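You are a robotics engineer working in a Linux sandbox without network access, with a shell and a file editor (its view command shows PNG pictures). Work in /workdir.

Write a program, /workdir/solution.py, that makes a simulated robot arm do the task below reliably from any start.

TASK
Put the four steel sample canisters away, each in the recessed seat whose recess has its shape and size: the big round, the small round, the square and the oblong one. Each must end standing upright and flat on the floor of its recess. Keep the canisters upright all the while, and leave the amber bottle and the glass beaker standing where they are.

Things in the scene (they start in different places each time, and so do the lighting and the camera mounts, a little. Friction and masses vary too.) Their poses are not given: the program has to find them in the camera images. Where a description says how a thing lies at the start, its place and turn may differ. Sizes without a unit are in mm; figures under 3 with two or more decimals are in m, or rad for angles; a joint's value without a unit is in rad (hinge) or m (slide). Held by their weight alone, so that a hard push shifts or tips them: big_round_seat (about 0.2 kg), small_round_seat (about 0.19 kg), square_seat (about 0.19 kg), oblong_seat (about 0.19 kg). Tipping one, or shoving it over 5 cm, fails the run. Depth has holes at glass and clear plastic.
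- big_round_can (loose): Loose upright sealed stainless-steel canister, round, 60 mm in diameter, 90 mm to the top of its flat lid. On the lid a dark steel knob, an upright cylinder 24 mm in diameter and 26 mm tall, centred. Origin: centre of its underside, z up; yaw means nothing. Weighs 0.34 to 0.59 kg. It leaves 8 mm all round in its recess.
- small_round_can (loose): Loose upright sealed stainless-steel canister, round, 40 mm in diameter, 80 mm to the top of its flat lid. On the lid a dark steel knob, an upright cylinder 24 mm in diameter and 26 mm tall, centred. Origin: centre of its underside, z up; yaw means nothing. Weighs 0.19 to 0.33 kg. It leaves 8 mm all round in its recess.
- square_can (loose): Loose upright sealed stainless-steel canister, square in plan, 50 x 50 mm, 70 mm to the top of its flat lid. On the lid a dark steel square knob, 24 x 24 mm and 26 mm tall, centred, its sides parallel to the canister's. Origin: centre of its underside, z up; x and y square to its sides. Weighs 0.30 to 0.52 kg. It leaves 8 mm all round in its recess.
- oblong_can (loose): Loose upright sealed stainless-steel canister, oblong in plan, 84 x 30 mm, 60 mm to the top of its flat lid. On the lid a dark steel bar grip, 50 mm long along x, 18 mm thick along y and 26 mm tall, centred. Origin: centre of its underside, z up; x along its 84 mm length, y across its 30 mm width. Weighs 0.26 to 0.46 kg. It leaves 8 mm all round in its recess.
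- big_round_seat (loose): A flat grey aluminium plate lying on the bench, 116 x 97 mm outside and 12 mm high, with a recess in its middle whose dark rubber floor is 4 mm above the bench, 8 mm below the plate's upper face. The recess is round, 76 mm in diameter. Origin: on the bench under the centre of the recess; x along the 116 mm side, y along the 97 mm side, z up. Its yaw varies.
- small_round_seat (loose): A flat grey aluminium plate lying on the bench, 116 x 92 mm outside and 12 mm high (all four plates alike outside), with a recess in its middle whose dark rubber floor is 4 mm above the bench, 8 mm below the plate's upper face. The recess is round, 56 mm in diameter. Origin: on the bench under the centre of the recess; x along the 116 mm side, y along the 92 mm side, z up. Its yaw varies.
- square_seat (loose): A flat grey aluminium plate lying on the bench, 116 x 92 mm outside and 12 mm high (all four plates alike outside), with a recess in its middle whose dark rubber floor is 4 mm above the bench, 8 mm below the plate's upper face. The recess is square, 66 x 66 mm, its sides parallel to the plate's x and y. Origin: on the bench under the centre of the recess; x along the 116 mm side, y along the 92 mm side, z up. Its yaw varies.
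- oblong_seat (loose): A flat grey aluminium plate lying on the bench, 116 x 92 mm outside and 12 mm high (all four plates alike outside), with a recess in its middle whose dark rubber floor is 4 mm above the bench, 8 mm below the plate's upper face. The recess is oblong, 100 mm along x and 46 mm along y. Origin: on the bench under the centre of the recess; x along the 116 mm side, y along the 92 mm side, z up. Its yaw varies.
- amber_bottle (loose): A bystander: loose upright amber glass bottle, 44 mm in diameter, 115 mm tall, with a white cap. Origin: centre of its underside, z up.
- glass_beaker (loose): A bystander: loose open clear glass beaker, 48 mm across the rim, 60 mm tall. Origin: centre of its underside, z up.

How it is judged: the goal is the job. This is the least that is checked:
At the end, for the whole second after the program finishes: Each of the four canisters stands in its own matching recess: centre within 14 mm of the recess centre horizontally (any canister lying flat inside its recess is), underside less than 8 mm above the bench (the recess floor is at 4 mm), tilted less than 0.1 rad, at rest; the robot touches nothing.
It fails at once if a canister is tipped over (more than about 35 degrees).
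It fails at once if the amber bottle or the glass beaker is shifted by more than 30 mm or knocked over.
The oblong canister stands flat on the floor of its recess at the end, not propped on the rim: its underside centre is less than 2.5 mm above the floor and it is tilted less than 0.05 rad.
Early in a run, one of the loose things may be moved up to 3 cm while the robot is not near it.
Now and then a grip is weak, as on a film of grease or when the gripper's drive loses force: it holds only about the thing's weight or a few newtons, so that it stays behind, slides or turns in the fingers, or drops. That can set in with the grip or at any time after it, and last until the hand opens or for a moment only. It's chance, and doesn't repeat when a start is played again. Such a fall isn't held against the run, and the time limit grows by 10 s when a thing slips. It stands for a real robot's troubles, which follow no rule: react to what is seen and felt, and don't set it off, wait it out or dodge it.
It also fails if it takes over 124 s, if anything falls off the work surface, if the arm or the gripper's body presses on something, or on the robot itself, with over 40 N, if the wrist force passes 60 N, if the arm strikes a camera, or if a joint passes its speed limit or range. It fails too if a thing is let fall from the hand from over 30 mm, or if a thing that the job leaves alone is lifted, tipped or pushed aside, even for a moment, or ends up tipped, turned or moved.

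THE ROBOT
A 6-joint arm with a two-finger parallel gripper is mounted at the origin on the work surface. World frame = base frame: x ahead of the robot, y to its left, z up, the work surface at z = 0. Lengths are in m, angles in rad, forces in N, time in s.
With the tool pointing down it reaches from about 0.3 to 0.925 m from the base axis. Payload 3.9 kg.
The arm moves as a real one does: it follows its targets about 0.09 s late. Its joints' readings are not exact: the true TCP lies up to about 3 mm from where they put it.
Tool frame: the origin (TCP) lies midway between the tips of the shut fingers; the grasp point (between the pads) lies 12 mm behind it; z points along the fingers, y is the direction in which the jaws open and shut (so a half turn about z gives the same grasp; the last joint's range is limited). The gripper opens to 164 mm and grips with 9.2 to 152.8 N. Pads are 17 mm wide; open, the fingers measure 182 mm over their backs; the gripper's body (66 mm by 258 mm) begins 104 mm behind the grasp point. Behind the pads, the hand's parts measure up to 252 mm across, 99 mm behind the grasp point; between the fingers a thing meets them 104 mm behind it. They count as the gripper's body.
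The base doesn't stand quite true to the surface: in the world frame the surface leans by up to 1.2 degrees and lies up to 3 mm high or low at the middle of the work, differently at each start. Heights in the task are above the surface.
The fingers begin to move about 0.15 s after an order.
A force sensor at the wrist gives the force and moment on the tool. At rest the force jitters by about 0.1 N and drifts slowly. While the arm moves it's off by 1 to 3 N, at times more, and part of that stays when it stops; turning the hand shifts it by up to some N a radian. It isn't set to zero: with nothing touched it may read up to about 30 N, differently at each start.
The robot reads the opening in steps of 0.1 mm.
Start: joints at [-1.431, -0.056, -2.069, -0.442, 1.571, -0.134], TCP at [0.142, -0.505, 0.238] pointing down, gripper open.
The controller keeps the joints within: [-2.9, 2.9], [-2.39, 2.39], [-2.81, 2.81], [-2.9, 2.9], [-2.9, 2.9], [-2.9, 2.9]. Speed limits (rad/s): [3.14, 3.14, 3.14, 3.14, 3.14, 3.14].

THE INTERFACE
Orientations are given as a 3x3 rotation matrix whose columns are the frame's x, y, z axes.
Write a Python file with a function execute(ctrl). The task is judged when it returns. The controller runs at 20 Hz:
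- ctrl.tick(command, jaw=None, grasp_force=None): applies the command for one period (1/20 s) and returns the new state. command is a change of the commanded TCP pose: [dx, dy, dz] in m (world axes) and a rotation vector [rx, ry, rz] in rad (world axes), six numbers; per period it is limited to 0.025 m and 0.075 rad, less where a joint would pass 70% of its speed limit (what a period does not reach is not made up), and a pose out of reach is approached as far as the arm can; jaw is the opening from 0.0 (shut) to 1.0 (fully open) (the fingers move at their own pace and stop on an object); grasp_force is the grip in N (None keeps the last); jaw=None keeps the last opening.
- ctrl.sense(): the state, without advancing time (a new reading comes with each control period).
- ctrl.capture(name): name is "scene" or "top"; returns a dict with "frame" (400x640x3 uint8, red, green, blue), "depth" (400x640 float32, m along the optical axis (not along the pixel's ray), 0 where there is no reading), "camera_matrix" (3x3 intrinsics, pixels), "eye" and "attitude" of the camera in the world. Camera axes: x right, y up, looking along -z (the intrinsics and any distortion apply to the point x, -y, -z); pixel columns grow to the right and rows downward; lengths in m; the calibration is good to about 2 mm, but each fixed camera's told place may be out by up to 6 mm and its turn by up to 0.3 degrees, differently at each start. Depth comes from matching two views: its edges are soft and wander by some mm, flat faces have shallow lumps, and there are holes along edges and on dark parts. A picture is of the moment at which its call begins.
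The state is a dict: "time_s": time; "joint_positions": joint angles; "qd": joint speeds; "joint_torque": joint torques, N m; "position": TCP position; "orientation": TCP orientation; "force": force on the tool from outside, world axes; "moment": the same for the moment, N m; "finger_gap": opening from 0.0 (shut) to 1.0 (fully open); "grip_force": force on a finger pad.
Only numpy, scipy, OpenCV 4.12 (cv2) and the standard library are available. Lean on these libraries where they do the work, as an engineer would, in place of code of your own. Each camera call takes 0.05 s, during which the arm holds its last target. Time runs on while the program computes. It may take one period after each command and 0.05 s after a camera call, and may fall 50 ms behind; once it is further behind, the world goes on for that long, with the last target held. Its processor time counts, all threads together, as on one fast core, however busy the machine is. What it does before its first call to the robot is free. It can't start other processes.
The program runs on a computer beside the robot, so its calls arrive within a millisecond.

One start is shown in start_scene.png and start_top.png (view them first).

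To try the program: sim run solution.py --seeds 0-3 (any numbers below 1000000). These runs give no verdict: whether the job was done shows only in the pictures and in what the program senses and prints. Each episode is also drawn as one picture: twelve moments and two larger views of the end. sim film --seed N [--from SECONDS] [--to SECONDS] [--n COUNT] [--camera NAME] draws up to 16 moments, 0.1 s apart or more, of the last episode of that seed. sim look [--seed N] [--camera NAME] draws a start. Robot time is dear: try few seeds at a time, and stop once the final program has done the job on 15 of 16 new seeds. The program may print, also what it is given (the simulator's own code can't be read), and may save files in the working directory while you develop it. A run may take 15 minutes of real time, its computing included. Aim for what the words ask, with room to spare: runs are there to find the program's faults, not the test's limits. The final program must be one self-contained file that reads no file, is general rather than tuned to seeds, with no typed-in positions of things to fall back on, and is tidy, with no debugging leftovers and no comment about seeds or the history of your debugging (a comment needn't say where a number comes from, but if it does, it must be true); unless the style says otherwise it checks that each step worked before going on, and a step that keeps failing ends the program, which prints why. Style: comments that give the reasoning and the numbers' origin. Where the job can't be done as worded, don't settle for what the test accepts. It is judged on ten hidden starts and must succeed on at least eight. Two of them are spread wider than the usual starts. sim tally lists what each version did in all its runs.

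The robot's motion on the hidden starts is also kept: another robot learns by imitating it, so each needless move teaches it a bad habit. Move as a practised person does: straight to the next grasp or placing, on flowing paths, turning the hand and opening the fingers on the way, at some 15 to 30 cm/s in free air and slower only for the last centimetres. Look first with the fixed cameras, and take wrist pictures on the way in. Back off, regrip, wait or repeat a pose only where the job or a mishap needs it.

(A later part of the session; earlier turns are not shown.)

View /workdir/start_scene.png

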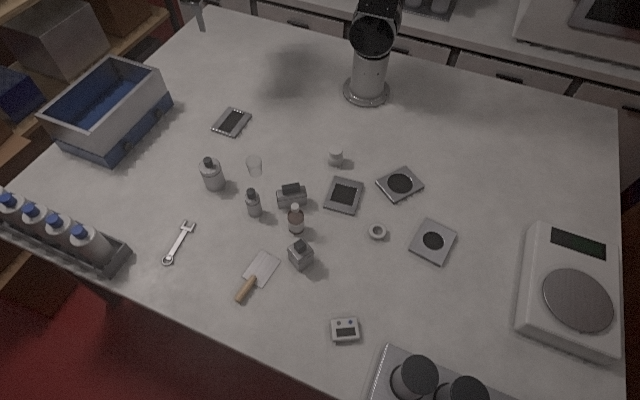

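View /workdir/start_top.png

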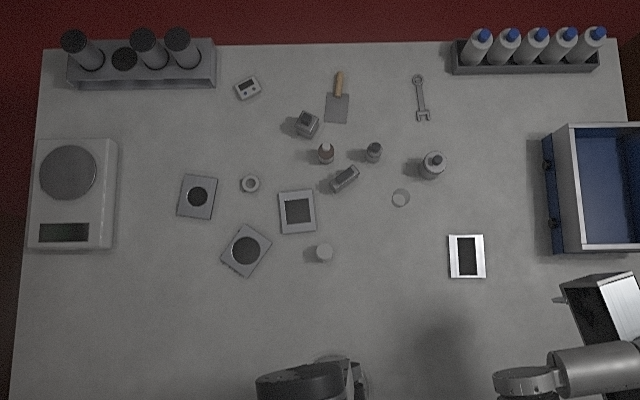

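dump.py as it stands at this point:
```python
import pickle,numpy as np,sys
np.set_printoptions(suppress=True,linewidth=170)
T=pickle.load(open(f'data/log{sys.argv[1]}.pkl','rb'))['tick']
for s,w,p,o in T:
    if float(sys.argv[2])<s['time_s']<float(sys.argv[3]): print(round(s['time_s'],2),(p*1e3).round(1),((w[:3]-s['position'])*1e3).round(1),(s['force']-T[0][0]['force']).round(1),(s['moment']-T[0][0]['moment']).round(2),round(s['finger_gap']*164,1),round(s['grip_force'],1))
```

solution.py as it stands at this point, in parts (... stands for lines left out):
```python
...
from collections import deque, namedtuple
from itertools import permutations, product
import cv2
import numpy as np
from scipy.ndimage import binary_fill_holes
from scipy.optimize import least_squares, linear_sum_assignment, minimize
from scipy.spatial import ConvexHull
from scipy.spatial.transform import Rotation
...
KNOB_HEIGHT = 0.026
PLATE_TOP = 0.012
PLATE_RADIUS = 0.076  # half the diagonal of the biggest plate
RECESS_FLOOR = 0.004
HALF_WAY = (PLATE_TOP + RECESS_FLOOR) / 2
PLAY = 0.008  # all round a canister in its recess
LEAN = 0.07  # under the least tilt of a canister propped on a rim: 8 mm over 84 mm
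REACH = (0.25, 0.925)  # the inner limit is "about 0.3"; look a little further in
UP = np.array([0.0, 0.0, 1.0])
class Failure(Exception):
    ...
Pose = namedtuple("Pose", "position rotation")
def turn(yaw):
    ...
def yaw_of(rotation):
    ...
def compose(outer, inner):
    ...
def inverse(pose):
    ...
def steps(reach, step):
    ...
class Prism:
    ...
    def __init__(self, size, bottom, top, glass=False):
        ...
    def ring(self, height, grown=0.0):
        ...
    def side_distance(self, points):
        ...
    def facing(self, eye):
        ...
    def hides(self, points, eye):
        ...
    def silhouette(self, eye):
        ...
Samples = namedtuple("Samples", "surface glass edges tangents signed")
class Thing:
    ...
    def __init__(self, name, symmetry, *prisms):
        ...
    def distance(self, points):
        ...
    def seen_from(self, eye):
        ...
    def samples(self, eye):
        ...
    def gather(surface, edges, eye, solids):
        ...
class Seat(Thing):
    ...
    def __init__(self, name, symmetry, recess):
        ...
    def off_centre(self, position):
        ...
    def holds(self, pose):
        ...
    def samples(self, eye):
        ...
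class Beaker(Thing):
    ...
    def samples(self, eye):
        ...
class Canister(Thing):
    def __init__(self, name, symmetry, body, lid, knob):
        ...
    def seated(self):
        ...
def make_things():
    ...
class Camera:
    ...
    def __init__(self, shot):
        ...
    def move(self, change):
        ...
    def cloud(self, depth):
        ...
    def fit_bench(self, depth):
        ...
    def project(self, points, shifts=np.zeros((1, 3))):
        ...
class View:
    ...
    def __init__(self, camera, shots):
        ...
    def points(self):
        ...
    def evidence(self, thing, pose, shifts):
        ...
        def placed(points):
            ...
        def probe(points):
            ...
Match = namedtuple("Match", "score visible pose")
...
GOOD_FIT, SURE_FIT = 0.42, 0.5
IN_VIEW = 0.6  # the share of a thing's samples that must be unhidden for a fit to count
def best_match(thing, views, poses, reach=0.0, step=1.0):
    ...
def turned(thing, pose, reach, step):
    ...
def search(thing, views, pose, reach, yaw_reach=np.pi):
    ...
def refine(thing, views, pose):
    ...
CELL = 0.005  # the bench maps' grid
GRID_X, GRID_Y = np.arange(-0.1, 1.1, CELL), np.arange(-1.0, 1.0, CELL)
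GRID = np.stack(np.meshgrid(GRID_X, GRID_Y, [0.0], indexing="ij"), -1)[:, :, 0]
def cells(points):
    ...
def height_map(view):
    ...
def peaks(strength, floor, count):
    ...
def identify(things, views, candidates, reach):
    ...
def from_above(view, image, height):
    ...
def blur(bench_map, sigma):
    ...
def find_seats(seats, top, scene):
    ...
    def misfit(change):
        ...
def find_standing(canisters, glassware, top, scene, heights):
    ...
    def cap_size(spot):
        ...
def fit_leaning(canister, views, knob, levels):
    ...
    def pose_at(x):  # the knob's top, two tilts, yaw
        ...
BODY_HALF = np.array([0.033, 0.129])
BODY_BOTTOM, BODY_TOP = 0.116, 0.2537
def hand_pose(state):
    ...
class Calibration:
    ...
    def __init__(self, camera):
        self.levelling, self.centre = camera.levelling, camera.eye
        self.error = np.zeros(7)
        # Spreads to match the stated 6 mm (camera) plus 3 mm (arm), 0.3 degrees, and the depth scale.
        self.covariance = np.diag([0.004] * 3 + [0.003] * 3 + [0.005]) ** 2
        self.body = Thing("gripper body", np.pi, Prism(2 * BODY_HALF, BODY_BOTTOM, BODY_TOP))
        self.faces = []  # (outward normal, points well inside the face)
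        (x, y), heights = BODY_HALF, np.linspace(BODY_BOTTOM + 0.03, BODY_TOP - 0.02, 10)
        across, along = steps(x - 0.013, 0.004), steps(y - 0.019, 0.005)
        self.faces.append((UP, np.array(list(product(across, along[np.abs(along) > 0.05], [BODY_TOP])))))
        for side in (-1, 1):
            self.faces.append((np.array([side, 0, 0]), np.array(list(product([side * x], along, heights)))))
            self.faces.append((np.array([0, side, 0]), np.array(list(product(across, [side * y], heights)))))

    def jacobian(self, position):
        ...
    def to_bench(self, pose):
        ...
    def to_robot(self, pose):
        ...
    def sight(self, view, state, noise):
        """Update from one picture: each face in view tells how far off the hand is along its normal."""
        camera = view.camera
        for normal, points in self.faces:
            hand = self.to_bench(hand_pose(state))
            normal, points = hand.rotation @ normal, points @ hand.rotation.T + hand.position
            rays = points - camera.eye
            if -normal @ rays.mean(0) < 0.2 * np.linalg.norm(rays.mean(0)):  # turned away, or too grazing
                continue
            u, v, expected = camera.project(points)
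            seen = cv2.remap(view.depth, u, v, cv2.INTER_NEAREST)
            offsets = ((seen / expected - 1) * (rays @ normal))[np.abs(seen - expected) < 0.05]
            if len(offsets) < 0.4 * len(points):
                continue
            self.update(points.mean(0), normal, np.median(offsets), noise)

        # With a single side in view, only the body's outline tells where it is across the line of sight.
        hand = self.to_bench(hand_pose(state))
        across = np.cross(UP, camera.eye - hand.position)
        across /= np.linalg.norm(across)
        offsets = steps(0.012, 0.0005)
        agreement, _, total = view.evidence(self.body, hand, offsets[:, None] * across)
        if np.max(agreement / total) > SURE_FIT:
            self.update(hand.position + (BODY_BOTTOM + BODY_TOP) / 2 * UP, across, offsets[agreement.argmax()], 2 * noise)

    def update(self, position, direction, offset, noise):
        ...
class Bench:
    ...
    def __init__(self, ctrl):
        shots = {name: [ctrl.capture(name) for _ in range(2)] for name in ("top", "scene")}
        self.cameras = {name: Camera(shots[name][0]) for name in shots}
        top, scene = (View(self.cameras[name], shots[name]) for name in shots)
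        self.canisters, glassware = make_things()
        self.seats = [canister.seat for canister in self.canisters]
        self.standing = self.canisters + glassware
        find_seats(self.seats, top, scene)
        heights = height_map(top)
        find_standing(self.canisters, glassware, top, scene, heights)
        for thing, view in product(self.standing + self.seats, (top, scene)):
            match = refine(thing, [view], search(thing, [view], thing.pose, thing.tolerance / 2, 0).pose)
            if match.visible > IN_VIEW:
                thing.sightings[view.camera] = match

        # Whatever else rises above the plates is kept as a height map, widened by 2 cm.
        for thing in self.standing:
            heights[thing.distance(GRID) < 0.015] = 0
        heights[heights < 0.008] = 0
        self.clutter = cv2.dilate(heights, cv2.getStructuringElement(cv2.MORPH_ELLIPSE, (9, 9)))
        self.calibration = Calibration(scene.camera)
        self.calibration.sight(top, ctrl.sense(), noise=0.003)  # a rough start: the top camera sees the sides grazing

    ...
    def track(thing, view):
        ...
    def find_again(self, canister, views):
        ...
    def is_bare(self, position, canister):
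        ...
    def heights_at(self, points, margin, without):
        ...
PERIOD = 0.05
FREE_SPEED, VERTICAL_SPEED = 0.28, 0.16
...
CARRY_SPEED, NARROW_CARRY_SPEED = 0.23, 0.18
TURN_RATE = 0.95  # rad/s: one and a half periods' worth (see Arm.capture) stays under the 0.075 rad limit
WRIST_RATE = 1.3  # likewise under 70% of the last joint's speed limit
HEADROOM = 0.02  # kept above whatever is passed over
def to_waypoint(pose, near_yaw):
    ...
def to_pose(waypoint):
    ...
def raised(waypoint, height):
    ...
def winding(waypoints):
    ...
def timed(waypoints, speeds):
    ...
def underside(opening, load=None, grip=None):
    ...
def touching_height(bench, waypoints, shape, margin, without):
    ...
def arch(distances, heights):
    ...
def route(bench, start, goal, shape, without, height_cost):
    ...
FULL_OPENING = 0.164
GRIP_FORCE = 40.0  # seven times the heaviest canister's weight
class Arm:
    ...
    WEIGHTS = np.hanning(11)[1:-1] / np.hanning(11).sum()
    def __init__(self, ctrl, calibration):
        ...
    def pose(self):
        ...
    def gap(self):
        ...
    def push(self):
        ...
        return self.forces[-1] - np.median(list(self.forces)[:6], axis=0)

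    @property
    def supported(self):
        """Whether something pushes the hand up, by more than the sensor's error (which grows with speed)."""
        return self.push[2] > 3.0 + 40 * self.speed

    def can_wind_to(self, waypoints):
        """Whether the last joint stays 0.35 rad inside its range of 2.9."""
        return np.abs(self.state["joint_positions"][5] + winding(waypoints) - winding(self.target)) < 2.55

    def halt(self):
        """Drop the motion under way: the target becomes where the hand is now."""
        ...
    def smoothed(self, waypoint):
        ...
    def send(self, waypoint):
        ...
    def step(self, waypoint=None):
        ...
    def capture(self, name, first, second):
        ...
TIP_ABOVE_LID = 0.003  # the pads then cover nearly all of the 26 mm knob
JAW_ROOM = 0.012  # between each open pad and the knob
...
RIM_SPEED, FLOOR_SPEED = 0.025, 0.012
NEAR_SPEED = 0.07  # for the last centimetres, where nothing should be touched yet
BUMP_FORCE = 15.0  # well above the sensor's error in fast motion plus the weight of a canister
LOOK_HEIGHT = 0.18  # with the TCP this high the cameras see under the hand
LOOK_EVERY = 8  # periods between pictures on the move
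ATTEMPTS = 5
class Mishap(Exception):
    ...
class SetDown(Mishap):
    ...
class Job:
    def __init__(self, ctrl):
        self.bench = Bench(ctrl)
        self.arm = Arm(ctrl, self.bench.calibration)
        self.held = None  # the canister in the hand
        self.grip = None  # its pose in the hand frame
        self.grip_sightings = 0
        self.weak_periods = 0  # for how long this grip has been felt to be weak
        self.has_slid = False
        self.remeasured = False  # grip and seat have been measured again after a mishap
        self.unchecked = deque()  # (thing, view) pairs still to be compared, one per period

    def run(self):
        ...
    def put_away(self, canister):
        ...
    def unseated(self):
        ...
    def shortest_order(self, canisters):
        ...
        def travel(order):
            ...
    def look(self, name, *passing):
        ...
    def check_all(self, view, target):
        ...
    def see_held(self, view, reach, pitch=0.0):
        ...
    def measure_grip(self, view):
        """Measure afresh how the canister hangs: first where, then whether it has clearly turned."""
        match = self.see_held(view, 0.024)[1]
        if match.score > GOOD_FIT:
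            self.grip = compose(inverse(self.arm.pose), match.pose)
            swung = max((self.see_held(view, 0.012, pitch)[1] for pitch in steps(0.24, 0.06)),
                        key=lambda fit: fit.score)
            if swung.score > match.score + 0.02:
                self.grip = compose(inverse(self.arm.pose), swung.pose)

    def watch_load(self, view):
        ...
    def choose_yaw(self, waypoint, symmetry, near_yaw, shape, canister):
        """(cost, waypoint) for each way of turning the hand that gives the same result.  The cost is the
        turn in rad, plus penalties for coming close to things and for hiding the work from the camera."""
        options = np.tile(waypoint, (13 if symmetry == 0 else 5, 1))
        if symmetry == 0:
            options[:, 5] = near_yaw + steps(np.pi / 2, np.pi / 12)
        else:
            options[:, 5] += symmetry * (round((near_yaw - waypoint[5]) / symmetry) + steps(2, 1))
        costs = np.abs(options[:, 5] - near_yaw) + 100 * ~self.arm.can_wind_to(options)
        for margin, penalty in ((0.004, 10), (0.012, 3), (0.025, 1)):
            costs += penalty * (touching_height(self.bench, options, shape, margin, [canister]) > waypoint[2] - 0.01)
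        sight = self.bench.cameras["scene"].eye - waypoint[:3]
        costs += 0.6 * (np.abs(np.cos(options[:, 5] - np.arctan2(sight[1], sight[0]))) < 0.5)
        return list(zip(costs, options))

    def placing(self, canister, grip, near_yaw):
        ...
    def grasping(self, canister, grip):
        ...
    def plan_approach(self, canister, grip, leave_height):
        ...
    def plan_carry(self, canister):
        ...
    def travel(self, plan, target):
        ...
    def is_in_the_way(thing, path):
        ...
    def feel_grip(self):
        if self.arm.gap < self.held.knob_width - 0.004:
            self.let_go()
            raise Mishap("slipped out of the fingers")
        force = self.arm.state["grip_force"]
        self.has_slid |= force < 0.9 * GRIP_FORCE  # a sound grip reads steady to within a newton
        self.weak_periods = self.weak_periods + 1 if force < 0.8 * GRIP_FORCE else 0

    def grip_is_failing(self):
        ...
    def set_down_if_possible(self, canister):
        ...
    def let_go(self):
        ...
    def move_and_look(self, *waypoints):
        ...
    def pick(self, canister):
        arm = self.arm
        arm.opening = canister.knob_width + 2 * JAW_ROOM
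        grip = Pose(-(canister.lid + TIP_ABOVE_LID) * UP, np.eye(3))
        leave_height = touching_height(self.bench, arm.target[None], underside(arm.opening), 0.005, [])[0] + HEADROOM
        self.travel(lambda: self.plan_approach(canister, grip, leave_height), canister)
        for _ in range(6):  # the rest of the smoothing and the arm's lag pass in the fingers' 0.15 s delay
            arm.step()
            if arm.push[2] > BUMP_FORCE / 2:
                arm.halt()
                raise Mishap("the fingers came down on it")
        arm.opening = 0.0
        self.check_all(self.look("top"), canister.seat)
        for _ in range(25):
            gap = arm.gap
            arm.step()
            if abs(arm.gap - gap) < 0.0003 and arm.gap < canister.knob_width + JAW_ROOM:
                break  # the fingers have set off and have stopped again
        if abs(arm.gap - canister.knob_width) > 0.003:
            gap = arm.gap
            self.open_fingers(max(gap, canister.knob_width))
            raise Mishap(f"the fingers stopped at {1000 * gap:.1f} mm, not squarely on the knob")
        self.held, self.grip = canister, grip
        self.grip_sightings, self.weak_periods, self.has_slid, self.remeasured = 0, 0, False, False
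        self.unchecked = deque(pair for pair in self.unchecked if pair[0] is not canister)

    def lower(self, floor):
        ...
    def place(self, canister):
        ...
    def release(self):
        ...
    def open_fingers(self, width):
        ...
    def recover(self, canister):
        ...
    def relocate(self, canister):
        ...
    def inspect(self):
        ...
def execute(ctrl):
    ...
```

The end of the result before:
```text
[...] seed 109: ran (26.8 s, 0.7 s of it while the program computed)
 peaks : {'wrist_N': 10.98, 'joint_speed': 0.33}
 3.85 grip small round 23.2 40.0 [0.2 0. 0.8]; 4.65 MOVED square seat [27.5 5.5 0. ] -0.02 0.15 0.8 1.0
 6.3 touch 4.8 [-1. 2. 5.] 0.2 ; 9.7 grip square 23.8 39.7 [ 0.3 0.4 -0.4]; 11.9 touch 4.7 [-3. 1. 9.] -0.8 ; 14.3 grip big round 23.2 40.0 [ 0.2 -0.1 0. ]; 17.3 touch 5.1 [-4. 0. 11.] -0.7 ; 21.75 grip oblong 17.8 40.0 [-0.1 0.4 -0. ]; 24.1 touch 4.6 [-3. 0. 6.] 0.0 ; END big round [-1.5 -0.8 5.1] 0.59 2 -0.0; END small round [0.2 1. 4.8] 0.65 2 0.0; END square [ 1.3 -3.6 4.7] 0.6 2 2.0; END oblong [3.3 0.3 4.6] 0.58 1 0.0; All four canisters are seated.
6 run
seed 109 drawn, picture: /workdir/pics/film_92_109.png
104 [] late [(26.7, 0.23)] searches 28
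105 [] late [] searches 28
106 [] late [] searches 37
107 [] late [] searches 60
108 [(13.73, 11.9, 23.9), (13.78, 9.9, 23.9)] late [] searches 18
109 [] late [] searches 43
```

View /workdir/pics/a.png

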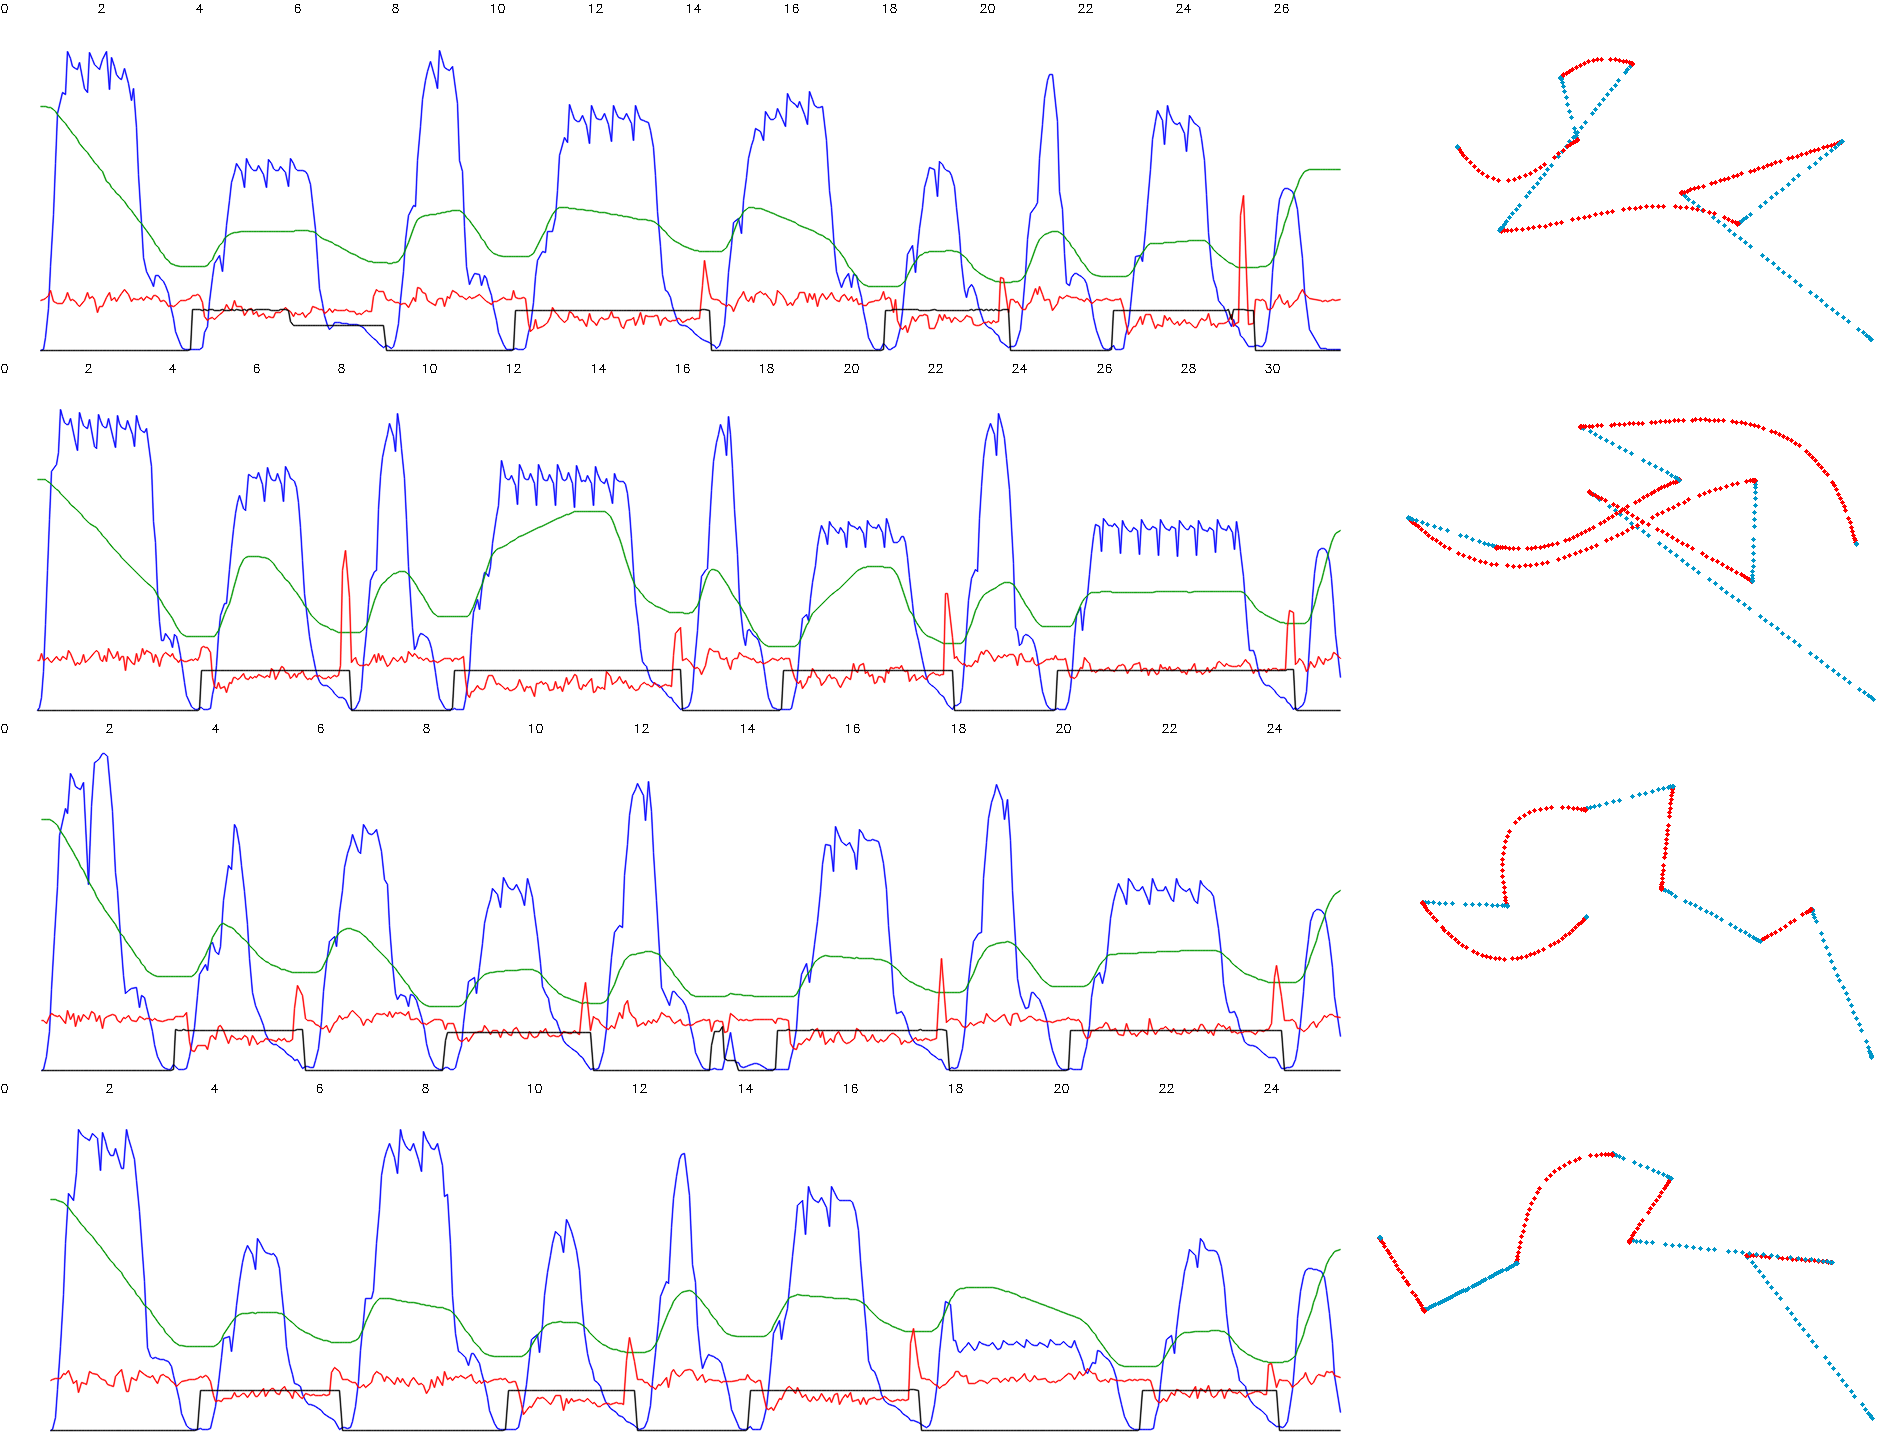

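```bash
cd /workdir; python3 dump.py 108 1.2 2.0 | cut -c1-70;python3 dump.py 108 8.3 10.9 | awk 'NR%6==0{print $1,$(NF-1),$NF}'; python3 - <<'E'
import pickle,numpy as np
for s in [*range(104,110),*range(8,16)]:
    T=pickle.load(open(f'data/log{s}.pkl','rb'))['tick'];o=[(T[0][1][5],T[0][0]['joint_positions'][5])]
    for a,b in zip(T,T[1:]):
        if (a[3]==0)!=(b[3]==0): o.append((b[1][5],b[0]['joint_positions'][5]))
    print(s,' '.join('%.1f(%.1f)'%x for x in o))
E
```

```text
1.23 [ 198.9 -482.4  231.4] [20.5  9.  -8.6] [-4.7 -0.5 -0.8] [-0.1   
1.28 [ 210.4 -478.2  227.5] [21.3  9.8 -9.2] [-1.8 -0.2  2. ] [-0.09  
1.33 [ 223.4 -473.   222.6] [20.5  9.6 -9. ] [-0.3 -0.6  0.1] [ 0.02 -
1.38 [ 236.  -467.7  217.7] [20.1  9.3 -8.7] [0.7 0.5 1.3] [ 0.02  0. 
1.43 [ 248.4 -462.6  213. ] [20.   9.2 -8.6] [-0.9 -0.3 -1.3] [-0.01  
1.48 [ 260.7 -457.6  208.4] [20.   9.2 -8.6] [-1.8 -1.3  0.8] [-0.01  
1.53 [ 272.9 -452.6  203.8] [19.9  9.2 -8.6] [-1.2 -1.4 -0.3] [-0.02  
1.58 [ 285.6 -447.6  199.1] [ 25.7  11.7 -10.7] [-3.1 -1.7  1.2] [-0.1
1.68 [ 298.1 -439.5  188.1] [20.5  9.  -8.5] [-4.6 -1.7  0.2] [-0.1   
1.73 [ 309.7 -435.   183.8] [21.9  9.7 -8.7] [ 0.  -2.1  1.6] [-0.1   
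1.78 [ 322.9 -429.2  178.4] [22.5  9.2 -7.7] [-1.2  1.3  1.3] [0.03 0.
1.83 [ 336.4 -423.5  173.4] [23.2  8.8 -7. ] [-0.4  0.  -0.2] [-0.    
1.88 [ 350.3 -418.2  169. ] [23.7  8.9 -6.8] [-1.3 -1.4  0.9] [-0.03  
1.93 [ 364.6 -412.9  164.8] [23.7  8.9 -6.8] [-0.6  0.7 -1.7] [-0.03  
1.98 [ 378.9 -407.5  160.5] [22.9  8.8 -6.9] [ 1.2 -0.2  0.2] [-0.02 -
8.58 18.6 37.2
8.88 18.6 37.2
9.23 18.6 37.2
9.58 18.6 37.2
9.93 18.6 37.2
10.23 18.6 37.2
10.53 18.6 37.2
10.83 18.6 37.2
104 -1.3(-0.1) -1.8(1.4) -1.8(1.0) -1.8(1.1) -2.1(2.5) -0.4(0.3) 0.2(-0.1) -0.0(0.0) -0.1(0.6)
105 -1.3(-0.1) -1.1(1.1) -1.3(0.6) -1.3(0.8) -1.3(1.9) -1.8(2.1) -2.7(2.4) -2.4(2.4) -2.4(1.5)
106 -1.3(-0.1) -0.9(1.4) -0.4(-0.0) -0.4(0.8) -0.2(-0.3) -1.7(1.9) -2.4(1.6) -2.4(2.4) -2.4(1.6)
107 -1.3(-0.1) -0.9(-0.1) -0.3(0.1) 0.6(-0.3) -0.2(-0.2) -0.2(0.6) -0.2(0.5) -0.2(0.5) -0.2(-0.6)
108 -1.3(-0.1) -1.6(0.7) -1.6(0.8) -0.6(0.3) 0.2(-0.4) 0.7(-0.7) 0.7(-0.7) 0.7(-0.7) 0.4(-0.1) 0.4(0.2) 0.4(-0.4)
109 -1.3(-0.1) -1.6(0.9) -1.6(0.7) -1.8(1.6) -2.5(2.2) -2.5(2.4) -2.0(2.3) 0.4(0.3) -0.1(0.8)
8 -1.3(-0.1) -1.6(1.1) -1.6(0.8) -1.3(2.0) -0.8(0.9) 1.1(-0.4) -0.2(-0.1) 0.6(-0.6) 1.1(-1.9)
9 -1.3(-0.1) -2.0(1.3) -2.0(2.1) -2.0(1.4) -2.0(1.8) -2.4(1.9) -1.5(2.1) -0.9(1.1) 0.2(0.3)
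10 -1.3(-0.1) -1.7(0.8) -1.3(1.1) -0.7(0.8) -0.7(1.0) -0.7(1.2) -0.2(-0.1) 1.2(-1.9) -0.2(0.9)
11 -1.3(-0.1) -1.6(0.8) -1.8(1.8) -1.8(1.6) -1.8(1.3) -2.1(1.4) -0.9(1.4) -1.2(1.8) 0.0(0.1)
12 -1.3(-0.1) -1.6(0.6) -1.0(1.5) -0.1(-0.0) 0.7(-0.6) 0.7(-1.4) 0.7(-0.8) 0.1(-0.5) 0.3(0.4)
13 -1.3(-0.1) -0.9(0.2) 0.2(-0.6) 0.2(-1.0) 0.2(0.3) 0.5(-0.3) 0.1(0.0) 0.1(-0.2) 0.1(-0.2) 0.1(-0.2)
14 -1.3(-0.1) -1.6(0.6) -1.6(1.1) -1.9(1.3) -2.6(2.5) -1.7(0.7) 0.6(-0.0) 0.6(-0.0) 0.6(-0.5)
15 -1.3(-0.1) -2.0(1.0) -2.0(2.1) -2.0(1.7) -2.0(1.3) -0.7(0.4) 0.3(0.3) 0.3(0.4) 0.4(-0.2)
```

```bash
cd /workdir; cat > t3.py <<'E'
import dev
from dev import *
dev.NOW=lambda:0
class C:
    def __init__(s,d): s.d=d;s.n=0
    def capture(s,n): s.n+=1;return s.d[n][s.n%2]
    def sense(s): return s.d['state']
for s in [5,8,14,15,*range(104,110)]:
    b=Bench(C(pickle.load(open(f'data/s{s}.pkl','rb'))));L=pickle.load(open(f'data/log{s}.pkl','rb'))
    st,w,p,o=next(x for x in L['tick'] if x[3]==0);c=b.calibration
    print(s,'uncorrected',((compose(c.levelling,hand_pose(st)).position-p)*1e3).round(1),'after top',((c.to_bench(hand_pose(st)).position-p)*1e3).round(1),[(t,round(o*1e3,1),n) for t,o,n in L.get('gated',[])])
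E
python3 t3.py
```

```text
5 uncorrected [ 0.2  4.  -1.6] after top [0.7 0.9 0.4] []
8 uncorrected [-4.2  1.   1.4] after top [-4.1  0.1  1.3] []
14 uncorrected [ 1.5 -0.5  4.5] after top [ 1.2  0.2 -1.1] []
15 uncorrected [ 3.8 -1.9  4.3] after top [ 3.5 -0.3  0.6] []
104 uncorrected [-0.7 -1.2  0.5] after top [-0.9  1.1  1.6] []
105 uncorrected [ 2.   3.6 -8.1] after top [ 1.7  1.  -1.3] [(23.48, -8.0, 0.002), (26.43, -8.0, 0.002)]
106 uncorrected [ 1.5  2.  -2.1] after top [ 1.4  0.  -1. ] [(25.58, -6.5, 0.002), (32.18, -7.0, 0.002)]
107 uncorrected [-6.7 -0.7  0.9] after top [-6.8 -0.7 -0.1] [(17.6, 9.0, 0.002)]
108 uncorrected [10.4  2.5 -1.9] after top [10.5  2.6 -0.3] []
109 uncorrected [ 2.7 -4.7  1.7] after top [ 2.5 -2.9  2. ] [(22.15, -3.2, 0.001)]
```

```bash
cd /workdir; python3 - <<'E'
def rep(s,a,b):
    assert a in s,a
    return s.replace(a,b)
s=open('part2.py').read()
s=rep(s,"[0.004] * 3 + [0.003]","[0.005] * 3 + [0.003]")
s=rep(s,"            self.update(hand.position + (BODY_BOTTOM + BODY_TOP) / 2 * UP, across,","            middle = hand.position + (BODY_BOTTOM + BODY_TOP) / 2 * UP\n            self.update(middle, across,")
s=rep(s,"# Whatever else rises above the plates is kept","# Everything else that rises from the bench is kept")
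open('part2.py','w').write(s)
s=open('part3.py').read()
s=rep(s,'''plus penalties for coming close to things and for hiding the work from the camera."""''','''plus penalties for winding the last joint far (which forces a long turn back later),
        for coming close to things, and for hiding the work from the camera."""''')
s=rep(s,"        costs = np.abs(options[:, 5] - near_yaw) + 100 * ~self.arm.can_wind_to(options)\n","""        wound = np.abs(self.arm.last_joint_at(options))  # its range is 2.9
        costs = np.abs(options[:, 5] - near_yaw) + 1.2 * np.maximum(wound - 1.6, 0) + 100 * (wound > 2.55)
""")
s=rep(s,"# a sound grip reads steady to within a newton","# sound grips were seen to read within 3 N of the order")
s=rep(s,"        if abs(arm.gap - canister.knob_width) > 0.003:\n","        # The pads give by about 1 mm; a knob wedged 0.1 rad askew between 17 mm pads adds 1.7 mm.\n        if not -0.003 < arm.gap - canister.knob_width < 0.0015:\n")
s=rep(s,"        match = self.see_held(view, 0.024)[1]\n        if match.score > GOOD_FIT:","        match = refine(self.held, [view], self.see_held(view, 0.024)[1].pose)\n        if match.score > GOOD_FIT:")
s=rep(s,"whether it has clearly turned.","whether it has clearly swung.")
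s=rep(s,"        self.grip_sightings = 0\n","        self.grip_sightings = 0  # pictures that have gone into that pose\n")
s=rep(s,"        self.has_slid = False\n","        self.has_slid = False  # it may hang lower than it was gripped\n")
open('part3.py','w').write(s)
s=open('part2.py').read()
a=s.index('    def can_wind_to');b=s.index('    def halt')
s=s[:a]+'''    def last_joint_at(self, waypoints):
        return self.state["joint_positions"][5] + winding(waypoints) - winding(to_waypoint(self.pose, self.target[5]))

'''+s[b:]
open('part2.py','w').write(s)
E
cat part1.py part2.py part3.py | grep -v '#DBG' > solution.py; grep -n 'LOG\|NOW(\|seed' solution.py; awk 'length>120' solution.py
sim run solution.py --seeds 2000-2001 | tee f1.txt | sed 's/(forces smoothed.*limit)//'; grep -q Traceback f1.txt || sim run solution.py --seeds 2002-2007 | tee -a f1.txt | sed 's/(forces smoothed.*limit)//'
```

```text
seed 2000: ran (27.94 s, 0.49 s of it while the program computed)
  peaks : {'wrist_N': 9.66, 'joint_speed': 0.44}
  printed:
    All four canisters are seated.
seed 2001: ran (35.46 s, 0.66 s of it while the program computed)
  peaks : {'wrist_N': 19.55, 'joint_speed': 0.47}
  printed:
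    oblong canister: slipped out of the fingers
    oblong canister: the grip was failing, so it was set down to be gripped afresh
    All four canisters are seated.
seed 2000 drawn, picture: /workdir/pics/film_94_2000.png
seed 2001 drawn, picture: /workdir/pics/film_94_2001.png
2 run
seed 2002: ran (27.75 s, 0.45 s of it while the program computed)
  peaks : {'wrist_N': 14.33, 'joint_speed': 0.37}
  printed:
    All four canisters are seated.
seed 2003: ran (28.55 s, 0.55 s of it while the program computed)
  peaks : {'wrist_N': 13.17, 'joint_speed': 0.49}
  printed:
    All four canisters are seated.
seed 2004: ran (29.8 s, 1.05 s of it while the program computed)
  peaks : {'wrist_N': 29.64, 'joint_speed': 0.33}
  printed:
    All four canisters are seated.
seed 2005: ran (30.14 s, 0.54 s of it while the program computed)
  peaks : {'wrist_N': 18.45, 'joint_speed': 0.47}
  printed:
    All four canisters are seated.
seed 2006: ran (32.96 s, 0.61 s of it while the program computed)
  peaks : {'wrist_N': 31.94, 'joint_speed': 0.52}
  printed:
    small round canister: the grip was failing, so it was set down to be gripped afresh
    small round canister: it had slid in the fingers, so its seating needs a look
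    square canister: the grip was failing, so it was set down to be gripped afresh
    All four canisters are seated.
seed 2007: stopped at 0.20 s: the program stopped with an error, or used up its computing time (0.2 s)
  peaks : {'wrist_N': 0.03, 'joint_speed': 0.0}
  printed:
    Traceback (most recent call last):
      File "/workdir/solution.py", line 1200, in execute
        Job(ctrl).run()
        ~~~^^^^^^
      File "/workdir/solution.py", line 864, in __init__
        self.bench = Bench(ctrl)
                     ~~~~~^^^^^^
      File "/workdir/solution.py", line 592, in __init__
        find_standing(self.canisters, glassware, top, scene, heights)
        ~~~~~~~~~~~~~^^^^^^^^^^^^^^^^^^^^^^^^^^^^^^^^^^^^^^^^^^^^^^^^
      File "/workdir/solution.py", line 466, in find_standing
        identify(canisters, [top, scene], tops[:10], reach=0.024)
        ~~~~~~~~^^^^^^^^^^^^^^^^^^^^^^^^^^^^^^^^^^^^^^^^^^^^^^^^^
      File "/workdir/solution.py", line 393, in identify
        matches = [[search(thing, views, pose, reach) for pose in candidates] for thing in things]
                    ~~~~~~^^^^^^^^^^^^^^^^^^^^^^^^^^^
      File "/workdir/solution.py", line 353, in search
        return best_match(thing, views, turned(thing, pose, yaw_reach, 0.13), reach, 0.004)
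      File "/workdir/solution.py", line 339, in best_match
        agreement, visible, total = sum(view.evidence(thing, pose, shifts) for view in views)
                                    ~~~^^^^^^^^^^^^^^^^^^^^^^^^^^^^^^^^^^^^^^^^^^^^^^^^^^^^^^
      File "/workdir/solution.py", line 339, in <genexpr>
        agreement, visible, total = sum(view.evidence(thing, pose, shifts) for view in views)
                                        ~~~~~~~~~~~~~^^^^^^^^^^^^^^^^^^^^^
      File "/workdir/solution.py", line 308, in evidence
        _, _, hole, behind, surface_open = probe(model.surface)
                                           ~~~~~^^^^^^^^^^^^^^^
      File "/workdir/solution.py", line 304, in probe
        seen = cv2.remap(self.depth, u, v, cv2.INTER_NEAREST)
    cv2.error: OpenCV(4.12.0) /io/opencv/modules/imgproc/src/imgwarp.cpp:1703: error: (-215:Assertion failed) !_map1.empty() in function 'remap'
seed 2002 drawn, picture: /workdir/pics/film_100_2002.png
seed 2003 drawn, picture: /workdir/pics/film_100_2003.png
seed 2004 drawn, picture: /workdir/pics/film_100_2004.png
seed 2005 drawn, picture: /workdir/pics/film_100_2005.png
seed 2006 drawn, picture: /workdir/pics/film_100_2006.png
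6 run
```

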